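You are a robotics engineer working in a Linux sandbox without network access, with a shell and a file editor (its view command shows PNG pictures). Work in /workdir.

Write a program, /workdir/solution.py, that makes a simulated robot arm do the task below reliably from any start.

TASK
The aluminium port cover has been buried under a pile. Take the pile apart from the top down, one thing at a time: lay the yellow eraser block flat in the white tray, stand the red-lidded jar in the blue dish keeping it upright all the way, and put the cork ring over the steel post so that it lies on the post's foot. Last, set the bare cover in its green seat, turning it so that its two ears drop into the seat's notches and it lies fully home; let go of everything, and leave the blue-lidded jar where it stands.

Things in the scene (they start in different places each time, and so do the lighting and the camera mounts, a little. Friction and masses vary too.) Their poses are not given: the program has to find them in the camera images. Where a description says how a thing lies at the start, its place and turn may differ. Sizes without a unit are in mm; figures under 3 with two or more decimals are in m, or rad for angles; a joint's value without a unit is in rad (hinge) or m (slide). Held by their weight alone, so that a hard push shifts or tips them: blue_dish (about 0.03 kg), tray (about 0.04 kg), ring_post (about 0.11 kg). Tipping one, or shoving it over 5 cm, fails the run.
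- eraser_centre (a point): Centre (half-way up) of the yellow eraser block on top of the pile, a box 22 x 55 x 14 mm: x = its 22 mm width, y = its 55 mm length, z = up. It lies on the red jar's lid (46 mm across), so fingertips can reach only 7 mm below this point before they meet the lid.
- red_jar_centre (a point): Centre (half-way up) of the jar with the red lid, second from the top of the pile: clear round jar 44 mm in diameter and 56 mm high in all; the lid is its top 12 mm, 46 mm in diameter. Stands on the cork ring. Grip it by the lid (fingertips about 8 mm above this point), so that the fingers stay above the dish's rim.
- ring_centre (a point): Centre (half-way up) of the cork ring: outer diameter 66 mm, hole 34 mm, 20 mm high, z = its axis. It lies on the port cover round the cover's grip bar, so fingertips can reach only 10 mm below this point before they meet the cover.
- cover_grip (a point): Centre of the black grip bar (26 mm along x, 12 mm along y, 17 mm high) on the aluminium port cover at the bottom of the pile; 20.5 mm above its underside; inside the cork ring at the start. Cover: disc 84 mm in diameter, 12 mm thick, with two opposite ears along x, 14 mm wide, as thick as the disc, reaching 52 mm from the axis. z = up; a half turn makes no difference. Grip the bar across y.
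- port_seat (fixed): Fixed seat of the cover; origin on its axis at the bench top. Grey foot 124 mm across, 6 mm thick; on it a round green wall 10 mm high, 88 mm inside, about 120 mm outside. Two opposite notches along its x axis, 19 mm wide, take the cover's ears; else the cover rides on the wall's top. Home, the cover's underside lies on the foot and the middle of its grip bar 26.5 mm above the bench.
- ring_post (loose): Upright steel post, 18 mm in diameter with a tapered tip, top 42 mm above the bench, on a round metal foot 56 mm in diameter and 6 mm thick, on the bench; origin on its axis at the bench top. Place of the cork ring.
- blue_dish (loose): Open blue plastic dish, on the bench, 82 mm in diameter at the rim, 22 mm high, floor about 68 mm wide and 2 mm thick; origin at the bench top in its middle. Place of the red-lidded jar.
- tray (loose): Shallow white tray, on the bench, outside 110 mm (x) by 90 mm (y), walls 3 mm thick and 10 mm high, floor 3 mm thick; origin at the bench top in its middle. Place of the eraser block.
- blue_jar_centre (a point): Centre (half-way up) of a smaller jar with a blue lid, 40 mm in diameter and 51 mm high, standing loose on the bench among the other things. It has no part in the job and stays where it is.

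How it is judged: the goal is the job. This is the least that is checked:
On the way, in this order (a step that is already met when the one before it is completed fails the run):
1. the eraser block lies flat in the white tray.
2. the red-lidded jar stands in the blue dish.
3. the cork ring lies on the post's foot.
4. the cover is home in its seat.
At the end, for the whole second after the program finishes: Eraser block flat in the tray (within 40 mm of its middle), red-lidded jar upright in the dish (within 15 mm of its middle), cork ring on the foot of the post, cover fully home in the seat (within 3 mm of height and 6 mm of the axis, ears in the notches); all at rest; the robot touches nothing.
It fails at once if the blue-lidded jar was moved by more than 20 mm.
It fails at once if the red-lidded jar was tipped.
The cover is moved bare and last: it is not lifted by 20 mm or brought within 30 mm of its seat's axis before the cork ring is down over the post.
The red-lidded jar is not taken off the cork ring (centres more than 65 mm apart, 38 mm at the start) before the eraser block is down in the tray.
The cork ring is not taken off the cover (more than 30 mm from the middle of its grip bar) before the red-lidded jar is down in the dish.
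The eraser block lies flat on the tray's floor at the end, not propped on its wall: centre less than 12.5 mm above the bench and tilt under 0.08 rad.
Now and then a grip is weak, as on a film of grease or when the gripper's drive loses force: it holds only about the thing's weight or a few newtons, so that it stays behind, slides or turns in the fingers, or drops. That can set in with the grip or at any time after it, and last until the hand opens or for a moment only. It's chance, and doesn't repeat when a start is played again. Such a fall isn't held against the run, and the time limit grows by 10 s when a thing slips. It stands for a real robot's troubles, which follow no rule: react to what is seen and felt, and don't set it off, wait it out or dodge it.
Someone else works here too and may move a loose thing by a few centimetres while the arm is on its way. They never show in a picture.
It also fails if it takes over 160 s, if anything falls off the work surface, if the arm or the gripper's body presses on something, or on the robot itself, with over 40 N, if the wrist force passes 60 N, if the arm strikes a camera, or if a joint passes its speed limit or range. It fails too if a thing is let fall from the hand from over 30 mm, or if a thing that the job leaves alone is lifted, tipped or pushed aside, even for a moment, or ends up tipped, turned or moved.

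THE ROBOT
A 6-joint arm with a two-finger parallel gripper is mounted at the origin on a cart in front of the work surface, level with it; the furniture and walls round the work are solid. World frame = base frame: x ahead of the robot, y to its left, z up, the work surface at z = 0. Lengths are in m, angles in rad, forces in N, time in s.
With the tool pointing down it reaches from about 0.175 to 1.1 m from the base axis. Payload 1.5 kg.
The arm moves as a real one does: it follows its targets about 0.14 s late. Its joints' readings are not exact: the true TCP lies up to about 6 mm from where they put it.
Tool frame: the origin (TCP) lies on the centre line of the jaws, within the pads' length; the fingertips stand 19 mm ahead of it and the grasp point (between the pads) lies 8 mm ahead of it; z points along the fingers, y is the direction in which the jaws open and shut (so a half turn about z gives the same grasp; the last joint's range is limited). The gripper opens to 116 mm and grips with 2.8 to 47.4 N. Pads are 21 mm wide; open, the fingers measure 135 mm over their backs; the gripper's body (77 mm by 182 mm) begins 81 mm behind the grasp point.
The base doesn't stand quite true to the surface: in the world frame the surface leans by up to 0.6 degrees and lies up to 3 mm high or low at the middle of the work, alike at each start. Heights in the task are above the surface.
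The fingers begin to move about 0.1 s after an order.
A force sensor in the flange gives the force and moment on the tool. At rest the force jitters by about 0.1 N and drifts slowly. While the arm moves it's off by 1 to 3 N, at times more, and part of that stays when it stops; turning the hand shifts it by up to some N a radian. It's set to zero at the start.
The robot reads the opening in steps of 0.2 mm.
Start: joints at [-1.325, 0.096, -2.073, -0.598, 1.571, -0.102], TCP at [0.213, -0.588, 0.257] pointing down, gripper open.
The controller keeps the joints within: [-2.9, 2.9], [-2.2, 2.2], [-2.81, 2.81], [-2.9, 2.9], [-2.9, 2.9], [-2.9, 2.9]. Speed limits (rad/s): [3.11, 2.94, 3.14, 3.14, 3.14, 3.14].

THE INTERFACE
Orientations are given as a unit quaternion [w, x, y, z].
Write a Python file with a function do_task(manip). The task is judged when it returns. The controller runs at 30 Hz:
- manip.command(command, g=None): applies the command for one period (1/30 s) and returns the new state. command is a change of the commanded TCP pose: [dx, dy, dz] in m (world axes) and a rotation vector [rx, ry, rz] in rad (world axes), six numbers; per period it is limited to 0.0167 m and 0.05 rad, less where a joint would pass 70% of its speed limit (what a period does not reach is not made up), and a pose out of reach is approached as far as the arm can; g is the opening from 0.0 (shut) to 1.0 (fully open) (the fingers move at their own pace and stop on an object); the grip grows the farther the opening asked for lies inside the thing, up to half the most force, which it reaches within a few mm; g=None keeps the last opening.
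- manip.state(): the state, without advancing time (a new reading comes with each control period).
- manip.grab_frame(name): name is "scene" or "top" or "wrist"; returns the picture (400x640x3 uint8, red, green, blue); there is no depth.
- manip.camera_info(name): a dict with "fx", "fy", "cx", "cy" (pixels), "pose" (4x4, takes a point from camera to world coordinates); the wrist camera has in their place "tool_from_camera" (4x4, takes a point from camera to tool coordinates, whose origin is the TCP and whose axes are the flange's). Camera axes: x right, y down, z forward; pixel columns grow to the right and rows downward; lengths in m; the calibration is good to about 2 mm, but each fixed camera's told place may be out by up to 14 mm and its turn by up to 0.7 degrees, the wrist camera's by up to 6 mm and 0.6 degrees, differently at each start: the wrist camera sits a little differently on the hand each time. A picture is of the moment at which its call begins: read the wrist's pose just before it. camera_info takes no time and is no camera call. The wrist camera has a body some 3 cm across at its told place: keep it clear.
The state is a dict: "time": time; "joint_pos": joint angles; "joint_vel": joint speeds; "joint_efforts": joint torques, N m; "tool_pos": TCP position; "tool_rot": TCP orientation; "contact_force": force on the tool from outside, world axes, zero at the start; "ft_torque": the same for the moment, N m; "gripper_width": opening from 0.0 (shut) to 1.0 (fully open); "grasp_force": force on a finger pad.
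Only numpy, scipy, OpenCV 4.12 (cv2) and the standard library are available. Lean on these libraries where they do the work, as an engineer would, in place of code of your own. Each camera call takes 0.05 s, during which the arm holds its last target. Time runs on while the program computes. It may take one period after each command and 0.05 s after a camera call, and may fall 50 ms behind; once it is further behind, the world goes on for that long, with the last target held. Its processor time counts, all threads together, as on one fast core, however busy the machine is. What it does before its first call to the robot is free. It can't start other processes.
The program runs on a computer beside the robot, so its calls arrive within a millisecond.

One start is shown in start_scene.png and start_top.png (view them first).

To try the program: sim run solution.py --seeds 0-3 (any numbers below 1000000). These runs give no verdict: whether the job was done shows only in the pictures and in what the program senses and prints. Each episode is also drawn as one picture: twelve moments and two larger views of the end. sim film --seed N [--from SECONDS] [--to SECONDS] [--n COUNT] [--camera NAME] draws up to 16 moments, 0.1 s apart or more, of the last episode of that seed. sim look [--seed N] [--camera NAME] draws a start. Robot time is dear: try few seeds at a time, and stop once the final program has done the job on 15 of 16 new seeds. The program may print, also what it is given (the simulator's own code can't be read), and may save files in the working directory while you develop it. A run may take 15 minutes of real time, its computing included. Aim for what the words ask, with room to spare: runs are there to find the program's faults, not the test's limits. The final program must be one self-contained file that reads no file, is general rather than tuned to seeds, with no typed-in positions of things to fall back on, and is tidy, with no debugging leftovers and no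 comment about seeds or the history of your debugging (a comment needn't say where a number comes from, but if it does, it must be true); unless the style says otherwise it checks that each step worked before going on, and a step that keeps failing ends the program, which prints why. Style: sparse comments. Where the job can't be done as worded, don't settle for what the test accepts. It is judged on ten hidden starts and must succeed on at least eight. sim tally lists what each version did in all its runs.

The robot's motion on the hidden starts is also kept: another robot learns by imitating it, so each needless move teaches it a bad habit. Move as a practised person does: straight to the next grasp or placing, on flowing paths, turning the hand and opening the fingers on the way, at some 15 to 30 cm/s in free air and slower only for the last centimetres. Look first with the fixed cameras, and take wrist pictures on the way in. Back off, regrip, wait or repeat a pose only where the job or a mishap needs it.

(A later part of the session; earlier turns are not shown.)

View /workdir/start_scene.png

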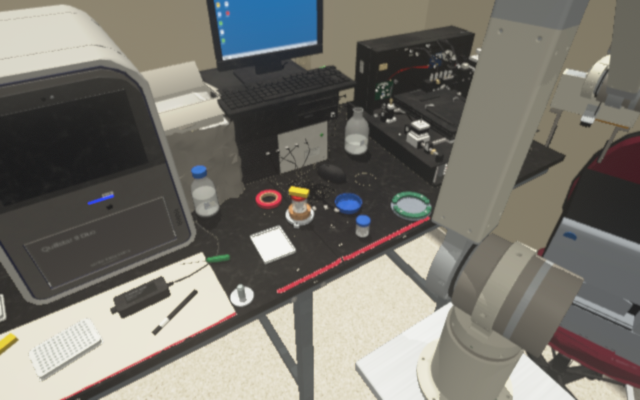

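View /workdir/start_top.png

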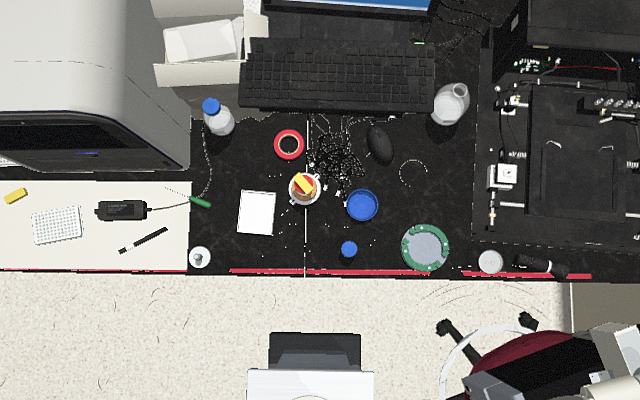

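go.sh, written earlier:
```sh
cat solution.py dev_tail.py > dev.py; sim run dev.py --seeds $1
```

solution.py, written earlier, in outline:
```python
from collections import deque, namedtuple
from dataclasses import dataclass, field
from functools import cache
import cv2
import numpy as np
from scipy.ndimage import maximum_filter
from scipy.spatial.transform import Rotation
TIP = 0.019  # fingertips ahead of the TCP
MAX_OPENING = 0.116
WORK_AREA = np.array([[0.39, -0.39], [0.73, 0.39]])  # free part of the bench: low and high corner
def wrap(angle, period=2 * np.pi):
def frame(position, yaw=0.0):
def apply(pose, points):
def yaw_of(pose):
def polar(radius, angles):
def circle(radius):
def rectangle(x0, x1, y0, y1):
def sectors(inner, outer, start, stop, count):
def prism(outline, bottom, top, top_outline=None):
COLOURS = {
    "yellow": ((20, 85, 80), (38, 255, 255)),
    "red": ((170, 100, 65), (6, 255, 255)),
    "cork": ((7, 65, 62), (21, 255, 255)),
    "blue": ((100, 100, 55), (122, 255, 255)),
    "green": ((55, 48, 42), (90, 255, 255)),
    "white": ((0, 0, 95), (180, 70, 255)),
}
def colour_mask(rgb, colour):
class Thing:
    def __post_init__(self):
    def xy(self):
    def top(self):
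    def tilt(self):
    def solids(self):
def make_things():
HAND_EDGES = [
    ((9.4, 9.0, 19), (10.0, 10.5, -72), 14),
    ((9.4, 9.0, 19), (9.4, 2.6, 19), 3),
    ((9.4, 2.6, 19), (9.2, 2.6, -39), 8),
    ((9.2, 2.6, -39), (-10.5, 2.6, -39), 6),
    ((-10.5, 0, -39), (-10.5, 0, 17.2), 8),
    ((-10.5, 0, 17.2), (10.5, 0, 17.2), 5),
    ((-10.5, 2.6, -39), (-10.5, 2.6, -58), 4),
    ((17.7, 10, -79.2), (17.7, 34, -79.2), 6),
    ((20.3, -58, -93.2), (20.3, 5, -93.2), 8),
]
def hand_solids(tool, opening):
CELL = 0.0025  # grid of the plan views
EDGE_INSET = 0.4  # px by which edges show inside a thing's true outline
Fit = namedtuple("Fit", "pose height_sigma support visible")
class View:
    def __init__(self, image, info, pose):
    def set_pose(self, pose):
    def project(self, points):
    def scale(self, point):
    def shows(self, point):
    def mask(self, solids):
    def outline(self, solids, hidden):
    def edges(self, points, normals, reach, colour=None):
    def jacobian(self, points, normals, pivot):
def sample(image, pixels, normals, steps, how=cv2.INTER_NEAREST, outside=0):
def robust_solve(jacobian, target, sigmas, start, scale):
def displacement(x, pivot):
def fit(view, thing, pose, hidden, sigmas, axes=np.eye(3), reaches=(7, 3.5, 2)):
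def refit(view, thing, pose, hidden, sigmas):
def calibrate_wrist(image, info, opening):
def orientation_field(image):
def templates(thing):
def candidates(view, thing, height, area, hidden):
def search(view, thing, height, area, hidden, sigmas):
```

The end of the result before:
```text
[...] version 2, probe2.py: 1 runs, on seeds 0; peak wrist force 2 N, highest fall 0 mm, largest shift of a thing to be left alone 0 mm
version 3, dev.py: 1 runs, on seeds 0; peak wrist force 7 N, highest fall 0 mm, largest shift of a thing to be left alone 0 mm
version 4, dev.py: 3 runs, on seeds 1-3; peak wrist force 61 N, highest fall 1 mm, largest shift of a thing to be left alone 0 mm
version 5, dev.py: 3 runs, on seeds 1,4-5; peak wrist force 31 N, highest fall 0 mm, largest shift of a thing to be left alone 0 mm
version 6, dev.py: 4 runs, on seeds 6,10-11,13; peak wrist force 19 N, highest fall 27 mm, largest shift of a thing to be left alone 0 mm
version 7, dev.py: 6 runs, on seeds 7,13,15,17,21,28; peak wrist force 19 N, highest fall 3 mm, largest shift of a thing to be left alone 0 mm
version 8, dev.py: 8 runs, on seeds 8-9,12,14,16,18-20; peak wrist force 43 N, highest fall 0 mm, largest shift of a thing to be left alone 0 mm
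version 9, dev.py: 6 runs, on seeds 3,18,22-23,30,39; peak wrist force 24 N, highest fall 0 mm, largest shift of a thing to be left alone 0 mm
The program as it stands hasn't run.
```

```bash
cd /workdir && sh go.sh 30,114,182,184,111,104 2>&1 | tail -80
```

```text
seed 30: ran (29.26 s, 0.88 s of it while the program computed)
  peaks (forces smoothed over 0.04 s; joint_speed as a share of its limit): {'wrist_N': 15.91, 'joint_speed': 0.48}
  printed:
    4.7 s: the eraser slipped from the fingers
      found 5.0 eraser [ 539.3 -133.3   92.5] base 88.0 askew False tilt 0.00
      eraser: eraser@3.9:None tray@4.7:EXC eraser@6.6:None tray@9.0:0.7 | rel [-0.9 -0.7 -0.1] tilt 0.000 dyaw 0.337 grip [ 0.1 -0.3 24.1]
      jar: jar@11.5:None dish@14.2:-2.2 | rel [ 1.7  1.  -1.7] tilt 0.000 dyaw 0.000 grip [-0.9  0.  57.6]
      ring: ring@16.5:None post@19.9:-1.3 | rel [-0.2  0.1 -1.4] tilt 0.000 dyaw -0.000 grip [ 2.6  0.1 23.2]
      cover: cover@22.9:None seat@26.9:2.1 | rel [ 0.5 -0.5  1.1] tilt 0.000 dyaw -0.002 grip [-0.7 -0.1 34.1]
    done
    log 35
seed 114: ran (25.13 s, 0.53 s of it while the program computed)
  peaks (forces smoothed over 0.04 s; joint_speed as a share of its limit): {'wrist_N': 11.97, 'joint_speed': 0.46}
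  printed:
      eraser: eraser@3.7:None tray@6.0:1.3 | rel [-2.8  0.2  0.2] tilt 0.000 dyaw -1.137 grip [-0.9 -0.2 24.2]
      jar: jar@8.5:None dish@11.6:-1.3 | rel [ 1.5  0.  -0.6] tilt 0.000 dyaw -0.000 grip [-0.8  0.1 57.8]
      ring: ring@14.5:None post@17.2:-0.9 | rel [ 1.3 -1.5  0.3] tilt 0.000 dyaw -0.000 grip [-0.4 -0.  24.5]
      cover: cover@19.9:None seat@22.8:1.0 | rel [ 1.7 -0.2  0.5] tilt 0.000 dyaw -0.004 grip [ 0.  -0.2 36.5]
    done
    log 31
seed 182: ran (26.57 s, 0.53 s of it while the program computed)
  peaks (forces smoothed over 0.04 s; joint_speed as a share of its limit): {'wrist_N': 12.13, 'joint_speed': 0.4}
  printed:
      eraser: eraser@4.4:None tray@6.8:1.7 | rel [-0.9 -0.4 -0.5] tilt 0.000 dyaw 1.097 grip [ 3.7 -0.  23.2]
      jar: jar@9.2:None dish@11.8:-1.4 | rel [ 0.9 -0.2 -0.4] tilt 0.000 dyaw 0.002 grip [-1.7  0.1 56.9]
      ring: ring@15.0:None post@17.8:-0.3 | rel [ 1.7 -0.3  1.1] tilt 0.000 dyaw 0.002 grip [-1.1 -0.  23.8]
      cover: cover@21.0:None seat@24.2:0.3 | rel [ 0.7 -1.7 -0. ] tilt 0.000 dyaw -0.007 grip [ 1.3 -0.  35.4]
    done
    log 34
seed 184: ran (32.61 s, 0.66 s of it while the program computed)
  peaks (forces smoothed over 0.04 s; joint_speed as a share of its limit): {'wrist_N': 17.3, 'joint_speed': 0.25}
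  printed:
      eraser: eraser@5.2:None tray@7.7:-0.2 | rel [-0.9 -0.4 -0.5] tilt 0.000 dyaw -0.240 grip [-0.1 -0.  22.4]
      jar: jar@10.2:None dish@13.5:None | rel [ 1.8 -0.8 -1.3] tilt 0.000 dyaw -0.000 grip [-1.   0.1 57.9]
      ring: ring@16.6:None post@20.9:-1.6 | rel [ 1.4 -1.1 -1.3] tilt 0.000 dyaw -0.000 grip [-0.3  0.1 24.8]
    25.4 s: the cover slipped from the fingers
      found 25.8 cover [446.9 286.5   4.1] base 0.0 askew False tilt 0.00
      cover: cover@24.6:None seat@25.4:EXC cover@27.1:None seat@30.3:0.4 | rel [1.4 0.  0.3] tilt 0.000 dyaw 0.003 grip [ 1.5  0.  35.1]
    done
    log 33
seed 111: stopped at 3.08 s: the arm or the gripper's body pressed on something with over 40 N (gripper body/arm wrist3 on keyboard_c0) (3.08 s, 0.49 s of it while the program computed)
  peaks (forces smoothed over 0.04 s; joint_speed as a share of its limit): {'wrist_N': 60.64, 'joint_speed': 0.2}
  printed:
    log 32
seed 104: ran (26.65 s, 0.55 s of it while the program computed)
  peaks (forces smoothed over 0.04 s; joint_speed as a share of its limit): {'wrist_N': 12.49, 'joint_speed': 0.56}
  printed:
      eraser: eraser@4.7:None tray@7.8:0.4 | rel [-0.8  0.1 -0. ] tilt 0.000 dyaw 1.188 grip [ 0.5  0.  23.1]
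      jar: jar@10.9:None dish@13.8:-1.7 | rel [ 0.5 -0.4 -0.6] tilt 0.000 dyaw 0.000 grip [-0.4  0.1 57. ]
      ring: ring@16.5:None post@19.3:-2.6 | rel [-0.3  0.4 -2.4] tilt 0.000 dyaw 0.000 grip [ 2.3  0.2 23. ]
      cover: cover@21.9:None seat@24.4:0.9 | rel [1.5 0.5 0.1] tilt 0.000 dyaw -0.002 grip [-1.3 -0.2 37.5]
    done
    log 36
seed 30 drawn, picture: /workdir/pics/film_40_30.png
seed 104 drawn, picture: /workdir/pics/film_40_104.png
seed 111 drawn, picture: /workdir/pics/film_40_111.png
seed 114 drawn, picture: /workdir/pics/film_40_114.png
seed 182 drawn, picture: /workdir/pics/film_40_182.png
seed 184 drawn, picture: /workdir/pics/film_40_184.png
6 run
```

```bash
cd /workdir && cat show.py | head -60; python3 show.py 32 s | tail -50; python3 show.py 32 t; sim film --seed 111 --from 2.4 --to 3.08 --n 4 --camera scene
```

View /workdir/pics/film_40_111.png

```text
import sys,pickle,numpy as np,cv2
from solution import *
np.set_printoptions(precision=1,suppress=True,linewidth=220)
L=pickle.load(open(f'logs/{sys.argv[1]}.pk','rb'));mode=sys.argv[2];t0,t1=map(float,sys.argv[3:5]) if len(sys.argv)>4 else (0,999)
def tool(s):
    W=frame(s['tool_pos']);W[:3,:3]=Rotation.from_quat(s['tool_rot'],scalar_first=True).as_matrix();return W
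th=make_things();F=[f for f in L['fr'] if f['name']=='wrist' and t0<=f['st']['time']<=t1]
if 't' in mode:
  for f in F:
    if 'poses' not in f:continue
    n=f.get('target');print('%.2f'%f['st']['time'],f['st']['tool_pos']*1000,n,f.get('ok'),f['poses'][n][:3,3]*1000 if n else '','%.1f'%np.degrees(yaw_of(f['poses'][n])) if n else '','lev %.1f'%(f['level']*1000),(f['grip'][:3,3]*1000,np.degrees(f['grip'][:2,2])) if f['held'] else '',f['seen'])
if 's' in mode:
  for s,c,g,lead,sent in L['st']:
    if t0<=s['time']<=t1 and lead is not None:print('%.2f'%s['time'],s['tool_pos']*1000,sent[:3]*1000,lead[:3]*1000,s['contact_force'],'%.1f %.1f'%(s['gripper_width']*116,s['grasp_force']))
if 'i' in mode:
  O=[];F=[F[int(i)] for i in np.linspace(0,len(F)-1,min(len(F),12))]
  for f in F:
    b=f['im'][:,:,::-1].copy()
    if 'poses' in f:
      v=View(f['im'],f['info'],tool(f['st'])@f['mount'])
      for n,t in th.items():
        if v.shows(f['poses'][n][:3,3]):
          for p in v.project(v.outline([apply(f['poses'][n],p) for p in t.shown],np.zeros((400,640),'u1'))[0])[::2]: cv2.circle(b,tuple(map(int,np.rint(p))),0,(255,0,255) if n in f['seen'] or n==f['held'] else (255,255,0),-1)
    cv2.putText(b,'%.2f'%f['st']['time'],(5,390),0,.7,(0,255,255),2);O.append(b)
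  O+=[O[0]*0]*(-len(O)%3);cv2.imwrite('m.png',np.vstack([np.hstack(O[i:i+3]) for i in range(0,len(O),3)]))
if 'p' in mode:
  S=[s[0] for s in L['st'] if t0<=s[0]['time']<=t1];t=np.array([s['time'] for s in S]);p=np.array([s['tool_pos'] for s in S]);v=np.linalg.norm(np.gradient(p,t,axis=0),axis=1)
  yaw=np.unwrap([yaw_of(tool(s)) for s in S]);im=np.full((900,1800,3),255,'u1');X=(t-t[0])/(t[-1]-t[0])*1790
  for k in range(int(t[0])+1,int(t[-1])+1):x=int((k-t[0])/(t[-1]-t[0])*1790);cv2.line(im,(x,0),(x,900),(220,220,220));cv2.putText(im,str(k),(x,12),0,.4,(0,0,0))
  for y0,sc,d,c in((250,600,v,(0,0,255)),(500,1000,p[:,2],(255,0,0)),(600,30,yaw,(0,150,0)),(780,8,np.array([s['contact_force'][2] for s in S]),(0,0,0)),(890,100,np.array([s['gripper_width'] for s in S]),(200,0,200)),(890,3,np.array([s['grasp_force'] for s in S]),(0,150,200))):
    cv2.line(im,(0,y0),(1800,y0),(180,180,180));cv2.polylines(im,[np.c_[X,y0-sc*d].astype('i4')],False,c,1,cv2.LINE_AA)
  cv2.imwrite('p.png',im)
1.27 [ 300.2 -496.1  235.3] [ 326.8 -466.9  226.7] [ 363.8 -428.   217. ] [-0.6 -1.3  1.3] 46.7 0.0
1.31 [ 306.7 -489.4  233.6] [ 333.3 -460.2  225. ] [ 370.2 -421.2  215.3] [-1.  -1.1  0.4] 46.3 0.0
1.34 [ 313.1 -482.6  231.9] [ 339.7 -453.4  223.3] [ 376.6 -414.4  213.6] [0.  0.3 0.2] 46.2 0.0
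1.38 [ 319.6 -475.8  230.2] [ 346.1 -446.6  221.7] [ 383.  -407.7  212. ] [-0.3 -0.4 -0.4] 46.2 0.0
1.41 [ 326.  -469.1  228.6] [ 352.5 -439.8  220. ] [ 389.5 -400.9  210.3] [ 0.4 -1.4 -0.2] 46.0 0.0
1.44 [ 332.4 -462.3  226.9] [ 359.  -433.1  218.3] [ 395.9 -394.1  208.6] [ 0.8 -0.4 -1.2] 46.0 0.0
1.48 [ 338.8 -455.5  225.2] [ 365.4 -426.3  216.6] [ 402.3 -387.3  206.9] [ 0.4 -1.1 -0.1] 46.0 0.0
1.51 [ 345.3 -448.8  223.5] [ 371.8 -419.5  214.9] [ 408.7 -380.6  205.2] [ 0.9 -0.2 -0.1] 46.0 0.0
1.54 [ 351.7 -442.   221.8] [ 378.2 -412.7  213.2] [ 415.1 -373.8  203.5] [ 0.  -1.2 -0.1] 46.0 0.0
1.57 [ 358.1 -435.2  220.3] [ 384.6 -406.   211.5] [ 421.6 -367.   201.8] [0.2 0.1 0.2] 46.0 0.0
1.61 [ 364.5 -428.5  219. ] [ 391.1 -399.2  209.8] [ 428.  -360.3  200.1] [0.2 0.2 0. ] 46.0 0.0
1.64 [ 371.  -421.7  217.9] [ 397.5 -392.4  208.2] [ 434.4 -353.5  198.5] [-0.5  0.5  0.6] 46.0 0.0
1.68 [ 377.5 -415.   217. ] [ 403.9 -385.7  206.5] [ 440.8 -346.7  196.8] [0.1 0.5 0.3] 46.0 0.0
1.71 [ 384.  -408.4  216.1] [ 410.3 -378.9  204.8] [ 447.3 -339.9  195.1] [ 0.4 -0.4  1.4] 46.0 0.0
1.74 [ 390.5 -401.7  215.1] [ 416.7 -372.1  203.1] [ 453.7 -333.2  193.4] [ 0.4 -0.6  1.4] 46.0 0.0
1.77 [ 397.  -395.   213.9] [ 423.2 -365.3  201.4] [ 460.1 -326.4  191.7] [-0.2 -0.3  1.1] 46.0 0.0
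1.81 [ 403.5 -388.3  212.4] [ 429.6 -358.6  199.7] [ 466.5 -319.6  190. ] [-1.1 -0.5  1. ] 46.0 0.0
1.84 [ 409.9 -381.6  210.8] [ 436.  -351.8  198. ] [ 472.9 -312.8  188.3] [-0.1 -0.8  0.2] 46.0 0.0
1.88 [ 416.4 -374.8  209.1] [ 442.4 -345.   196.3] [ 479.4 -306.1  186.6] [-0.1 -1.6  0.9] 46.0 0.0
1.91 [ 422.8 -368.   207.4] [ 448.9 -338.2  194.7] [ 485.8 -299.3  185. ] [-0.9 -1.  -0.5] 46.0 0.0
1.94 [ 429.2 -361.2  205.7] [ 455.3 -331.5  193. ] [ 492.2 -292.5  183.3] [-0.8 -0.7 -0.2] 46.0 0.0
1.98 [ 435.6 -354.4  203.9] [ 461.7 -324.7  191.3] [ 498.6 -285.7  181.6] [-0.6 -0.6 -0.2] 46.0 0.0
2.01 [ 441.9 -347.5  202. ] [ 468.1 -317.9  189.6] [ 505.  -279.   179.9] [-0.6 -0.4  0.2] 46.0 0.0
2.04 [ 448.  -340.4  199.9] [ 474.5 -311.1  187.9] [ 511.5 -272.2  178.2] [-1.1 -0.3  0.6] 46.0 0.0
2.08 [ 453.9 -333.2  197.5] [ 481.  -304.4  186.2] [ 517.9 -265.4  176.5] [ 0.  -1.1  0.3] 46.0 0.0
2.11 [ 459.7 -325.9  195.1] [ 487.4 -297.6  184.5] [ 524.3 -258.7  174.8] [-0.2 -0.1  0.4] 46.0 0.0
2.14 [ 465.3 -318.4  192.4] [ 493.8 -290.8  182.8] [ 530.7 -251.9  173.1] [-0.1 -1.3  0.4] 46.0 0.0
2.17 [ 470.9 -311.   189.7] [ 500.2 -284.1  181.2] [ 537.2 -245.1  171.5] [-0.2 -0.5 -0. ] 46.0 0.0
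2.21 [ 476.6 -303.7  187.3] [ 506.6 -277.3  179.5] [ 543.6 -238.3  169.8] [ 0.1 -0.6  0.1] 46.0 0.0
2.24 [ 482.6 -296.7  185.1] [ 513.1 -270.5  177.8] [ 550.  -231.6  168.1] [ 0.4 -0.4 -0.7] 46.0 0.0
2.27 [ 488.8 -289.9  183.3] [ 523.9 -259.1  174.9] [ 562.8 -218.   164.7] [ 0.6 -0.3  0.1] 46.0 0.0
2.41 [ 512.8 -264.9  177.2] [ 534.7 -247.6  172.1] [ 578.3 -200.5  160.9] [ 0.7 -0.1 -1. ] 46.0 0.0
2.44 [ 516.6 -260.9  176.2] [ 545.5 -236.2  169.3] [ 584.4 -193.5  159.4] [-0.6 -0.8 -0.1] 46.0 0.0
2.48 [ 520.9 -256.4  175.2] [ 554.7 -226.4  166.9] [ 590.6 -186.5  157.8] [-2.4 -1.  -0.2] 46.0 0.0
2.51 [ 526.5 -250.7  174. ] [ 561.  -219.5  165.3] [ 596.8 -179.5  156.3] [-2.7  0.3  0.1] 46.0 0.0
2.54 [ 533.2 -243.8  172.4] [ 567.3 -212.6  163.7] [ 602.9 -172.5  154.8] [-1.7 -0.9  0.3] 46.0 0.0
2.58 [ 540.4 -236.3  170.7] [ 573.6 -205.7  162.1] [ 609.1 -165.5  153.2] [-1.4 -0.4  0.2] 46.0 0.0
2.61 [ 547.7 -228.7  168.8] [ 579.8 -198.7  160.5] [ 615.3 -158.5  151.7] [ 0.6 -0.   0.6] 46.0 0.0
2.64 [ 554.7 -221.1  167. ] [ 586.  -191.7  159. ] [ 621.4 -151.5  150.2] [-0.4 -1.2  1.3] 46.0 0.0
2.67 [ 561.6 -213.7  165.2] [ 592.1 -184.7  157.4] [ 627.6 -144.5  148.7] [ 0.6 -0.9  0.3] 46.0 0.0
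2.71 [ 568.1 -206.4  163.4] [ 598.3 -177.7  155.9] [ 633.8 -137.5  147.1] [ 0.3 -1.  -0.2] 46.0 0.0
2.74 [ 574.5 -199.2  161.8] [ 604.5 -170.7  154.4] [ 640.  -130.5  145.6] [ 0.4 -1.1  0.5] 46.0 0.0
2.77 [ 580.7 -192.1  160.2] [ 610.6 -163.7  152.9] [ 646.1 -123.5  144.1] [ 0.4 -1.5  0.9] 46.0 0.0
2.81 [ 586.9 -185.1  158.6] [ 616.8 -156.7  151.3] [ 652.3 -116.5  142.6] [-0.2 -0.   0.3] 46.0 0.0
2.84 [ 593.1 -178.2  157.1] [ 627.3 -144.9  148.8] [ 658.6 -109.3  141. ] [ 0.3 -0.2  0.7] 46.0 0.0
2.92 [ 609.  -160.3  153.3] [ 637.7 -133.   146.2] [ 656.1 -106.5  142.7] [ 0.2 -0.5 -1. ] 46.0 0.0
2.96 [ 614.7 -153.9  151.9] [ 643.3 -126.4  144.8] [ 656.1 -106.5  139.8] [ 0.1 -0.6 -0.8] 46.0 0.0
2.99 [ 620.4 -147.5  150.5] [ 647.9 -120.8  143.7] [ 656.1 -106.5  137. ] [-0.1 -1.1 -0.3] 46.0 0.0
3.02 [ 626.  -140.9  149.1] [ 651.5 -116.2  142.8] [ 656.1 -106.5  134.2] [-0.4  0.1 -0.1] 46.0 0.0
3.06 [ 631.6 -134.5  147.8] [ 655.5 -109.9  140.7] [ 656.1 -106.5  130.7] [ 0.  -0.4 -0.4] 46.0 0.0
2.27 [ 488.8 -289.9  183.3] eraser False [ 658.6 -109.3   88. ] 97.4 lev 0.0  ['ring', 'cover', 'post']
2.84 [ 593.1 -178.2  157.1] eraser EXC [ 656.1 -106.5   89.7] 98.2 lev 4.9  []
picture: /workdir/pics/part_3_111.png
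```

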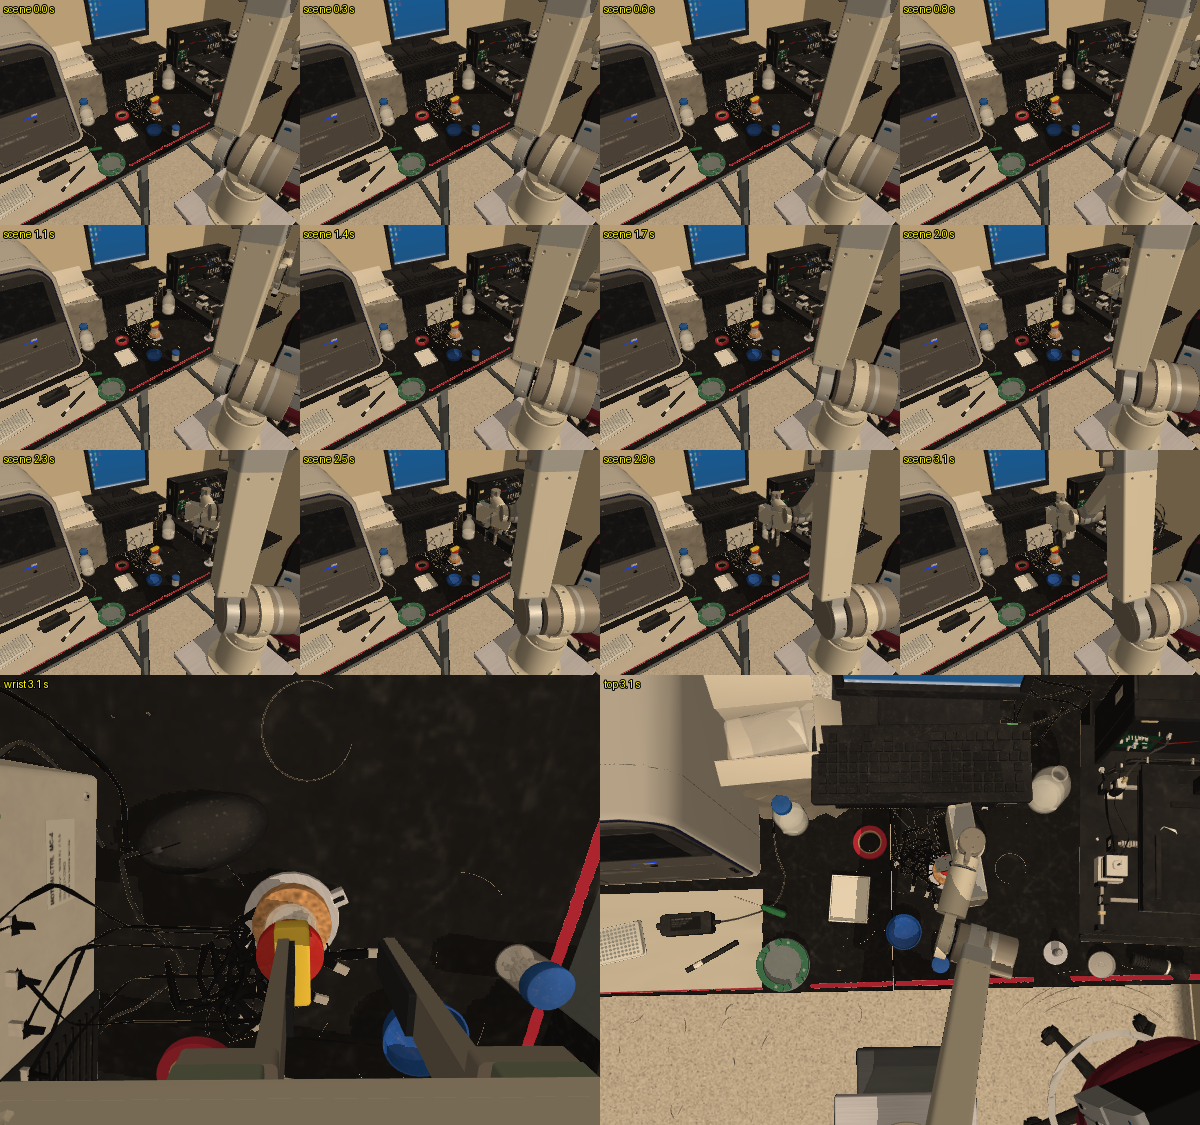

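```bash
cd /workdir && sim film --seed 111 --from 3.0 --to 3.08 --n 1 --camera scene; sim film --seed 111 --from 3.0 --to 3.08 --n 1 --camera top; ls pics | tail; python3 - <<'E'
import pickle,numpy as np,cv2
from solution import *
L=pickle.load(open('logs/32.pk','rb'))
s=L['st'][-1][0];print(s)
print([ (f['name'],f['info']) for f in L['fr'][:2]])
import glob
for p in sorted(glob.glob('pics/part*111*')):print(p,cv2.imread(p).shape)
E
ls; ls *.pk *.npz 2>/dev/null
```

```text
picture: /workdir/pics/part_4_111.png
picture: /workdir/pics/part_5_111.png
film_4_0.png
film_7_1.png
film_7_2.png
film_7_3.png
part_0_18.png
part_1_0.png
part_2_20.png
part_3_111.png
part_4_111.png
part_5_111.png
{'time': 3.0583, 'joint_pos': array([-0.30902541,  0.30980847, -2.09778015, -0.8330169 ,  1.57080383,
        1.1220105 ]), 'joint_vel': array([ 0.35597493,  0.2669429 ,  0.26452009, -0.00550785, -0.00081217,
        0.39634785]), 'joint_efforts': array([ 8.18447837e+00, -1.30685144e+01,  2.11859144e+01, -4.16156597e+00,
        2.03563658e-02,  5.34403757e-01]), 'tool_pos': array([ 0.63157419, -0.13453193,  0.14778206]), 'tool_rot': array([ 7.42930861e-04,  7.54752212e-01, -6.56007267e-01, -1.73535738e-03]), 'contact_force': array([ 0.02614599, -0.38265113, -0.41744926]), 'ft_torque': array([ 0.03835104, -0.03350259,  0.00066351]), 'grasp_force': 0.0, 'gripper_width': 0.3964747457334943}
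[('top', {'fx': 543.7172181399378, 'fy': 543.7172181399378, 'cx': 321.69033846887544, 'cy': 204.2562405851217, 'pose': array([[-0.03119136, -0.99067647,  0.13261683,  0.40823381],
       [-0.99934237,  0.03336494,  0.01419891, -0.03285618],
       [-0.01849128, -0.13208674, -0.99106567,  1.37715928],
       [ 0.        ,  0.        ,  0.        ,  1.        ]])}), ('wrist', {'fx': 324.0756590124386, 'fy': 324.0756590124386, 'cx': 322.6981271529377, 'cy': 192.35038117624842, 'tool_from_camera': array([[ 1.49731778e-05, -9.62594234e-01, -2.70947118e-01,
         7.98811632e-02],
       [ 9.99999330e-01,  3.28059687e-04, -1.11023582e-03,
        -1.90345812e-02],
       [ 1.15759342e-03, -2.70946920e-01,  9.62593594e-01,
        -1.60212594e-01],
       [ 0.00000000e+00,  0.00000000e+00,  0.00000000e+00,
         1.00000000e+00]])})]
pics/part_3_111.png (900, 1200, 3)
pics/part_4_111.png (450, 1200, 3)
pics/part_5_111.png (450, 1200, 3)
ba.py
bias.py
body.py
d
dbg.py
dev.py
dev_tail.py
ed.py
fake.py
go.sh
hand.py
hue.py
ident.py
kin.py
logs
m.png
m0.png
m1.png
m2.png
m3.png
p.png
part1.py
part2.py
pics
plant.py
probe.py
probe2.py
prof.py
rect.py
reg.py
replay.py
seated.py
show.py
solution.py
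start_scene.png
start_top.png
t1.py
t2.py
t3.py
t4.py
tops
tri.py
wr
zoom.py
zoom2.py
```

View /workdir/pics/part_4_111.png

```bash
cd /workdir && cat tri.py body.py probe2.py; ls d wr | head -40
```

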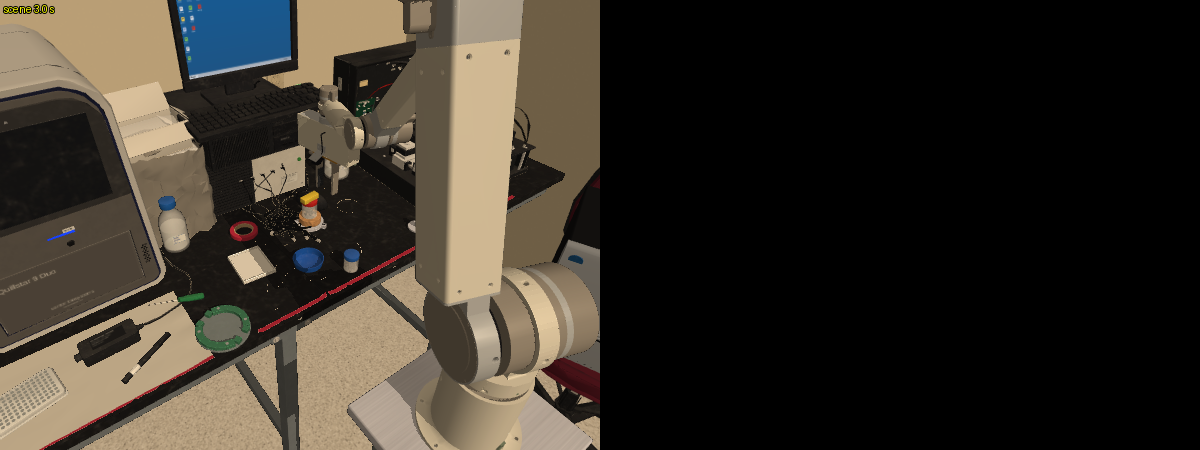

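```text
import pickle,numpy as np,cv2
from scipy.optimize import least_squares
np.set_printoptions(precision=1,suppress=True,linewidth=200)
D=pickle.load(open('d/s0.pk','rb'));ci=D['wrist'][1]
def Pm(ci,T): return np.array([[ci['fx'],0,ci['cx']],[0,ci['fy'],ci['cy']],[0,0,1]])@np.linalg.inv(T)[:3]
P=Pm(ci,ci['tool_from_camera']);print(repr(ci['tool_from_camera']*1000))
def pr(P,X): q=P@np.r_[X,1];return q[:2]/q[2]
f=lambda u,v:np.array([(u+.5)/3-.5,(v-555+.5)/3-.5+215])
for n,l,r in [('tipout',(735,610),(1412,604)),('tipin',(762,611),(1385,605)),('padtopfront',(686,768),(1550,765)),('padtopback',(697,884),(1531,878)),('padtopbackin',(717,884),(1514,878)),('base',(533,921),(1808,925))]:
    o=cv2.triangulatePoints(P,P,f(*l),f(*l))
    s=least_squares(lambda x:np.r_[pr(P,[x[0],-x[1]+x[3],x[2]])-f(*l),pr(P,[x[0],x[1]+x[3],x[2]])-f(*r),(x[3]-.0005)*1e4],[0,.06,0,0])
    print(n,s.x*1000,s.fun)
# furniture: top <-> scene
Pt=Pm(D['top'][1],D['top'][1]['pose']);Ps=Pm(D['scene'][1],D['scene'][1]['pose'])
for n,t,s in [('kb left',(322,88),(412,180)),('kb right',(1125,100),(865,58)),('cap',(204,88),(320,385)),('lid',(961,372),(886,385)),('opt',(1370,365),(1100,197))]:
    X=cv2.triangulatePoints(Pt,Ps,np.array([t[0]/4+165,t[1]/4+90.]),np.array([s[0]/3.5+100,s[1]/3.5+60.]));print(n,(X[:3]/X[3]).ravel()*1000)
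import pickle
from part1 import *
from scipy.optimize import least_squares
np.set_printoptions(precision=1,suppress=True,linewidth=200)
wi=pickle.load(open('d/s0.pk','rb'))['wrist'][1];V=[]
for i in range(24):
    im=cv2.imread(f'wr/w{i}.png')[:,:,::-1].copy();v=View(im,wi,calibrate_wrist(im,wi,.116)[0])
    r=[]
    for u in(250,510):
        p=v.image[315:392,u-3:u+4].mean((1,2));g=p[:-2]-p[2:];k=np.nonzero(g>g.max()*.99)[0][0];w=g[k-2:k+3];r.append((u,316+k+(w*np.arange(-2,3)).sum()/w.sum()))
    V.append((v,np.array(r)))
def res(x):
    o=[]
    for v,r in V:
        q=v.project(np.array([[x[0],-40,x[1]],[x[0],60,x[1]]])/1000);o+=list(np.interp(r[:,0],q[:,0],q[:,1])-r[:,1])
    return o
s=least_squares(res,[28,-88],loss='cauchy');print(s.x.round(2).tolist(),s.fun.reshape(-1,2).T)
import numpy as np, pickle
from scipy.spatial.transform import Rotation as Ro
def do_task(m):
    s=m.state(); R=Ro.from_quat(s['tool_rot'],scalar_first=True).as_matrix()
    c=np.r_[s['tool_pos'],np.arctan2(R[1,0],R[0,0])]
    log=[];F=[]
    def snap(tag):
        st=m.state(); im=m.grab_frame('wrist'); F.append((tag,st,im,m.state()['time']))
    def go(*q,g=None,n=0,settle=10):
        nonlocal c
        q=np.array(q);d=q-c
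        N=int(max(np.linalg.norm(d[:3])/.3,abs(d[3])/1.3,.3)*1.6*30)
        c0=c.copy()
        for i in range(1,N+1+settle):
            u=min(i/N,1);t=c0+d*(3*u*u-2*u**3);e=t-c;c=t
            st=m.command([*e[:3],0,0,e[3]],g);log.append((c.copy(),st))
            if n and i%n==0: snap('mv')
        snap('rest')
    go(.47,-.27,.2,-.5)
    go(.47,0,.16,0,n=12)
    go(.492,.243,.18,0)
    go(.492,.243,.14,0)
    go(.492,.243,.14,1.2,n=15)
    go(.492,.243,.14,-1.2)
    go(.6,.2,.14,-1.2)
    go(.6,.2,.08,-1.2)
    go(.55,0.1,.1,0)
    go(.447,0,.1,0)
    for g in (.75,.5,.25,0): go(.447,0,.1,0,g=g)
    pickle.dump((log,F,m.camera_info('wrist')),open('/workdir/d/e0.pk','wb'))
d:
e0.pk
hand.pk
jm.pk
kin.pk
kin0.pk
kin2.pk
kin3.pk
s0.pk
s1.pk

wr:
w0.png
w1.png
w10.png
w11.png
w12.png
w13.png
w14.png
w15.png
w16.png
w17.png
w18.png
w19.png
w2.png
w20.png
w21.png
w22.png
w23.png
w3.png
w4.png
w5.png
w6.png
w7.png
w8.png
w9.png
```

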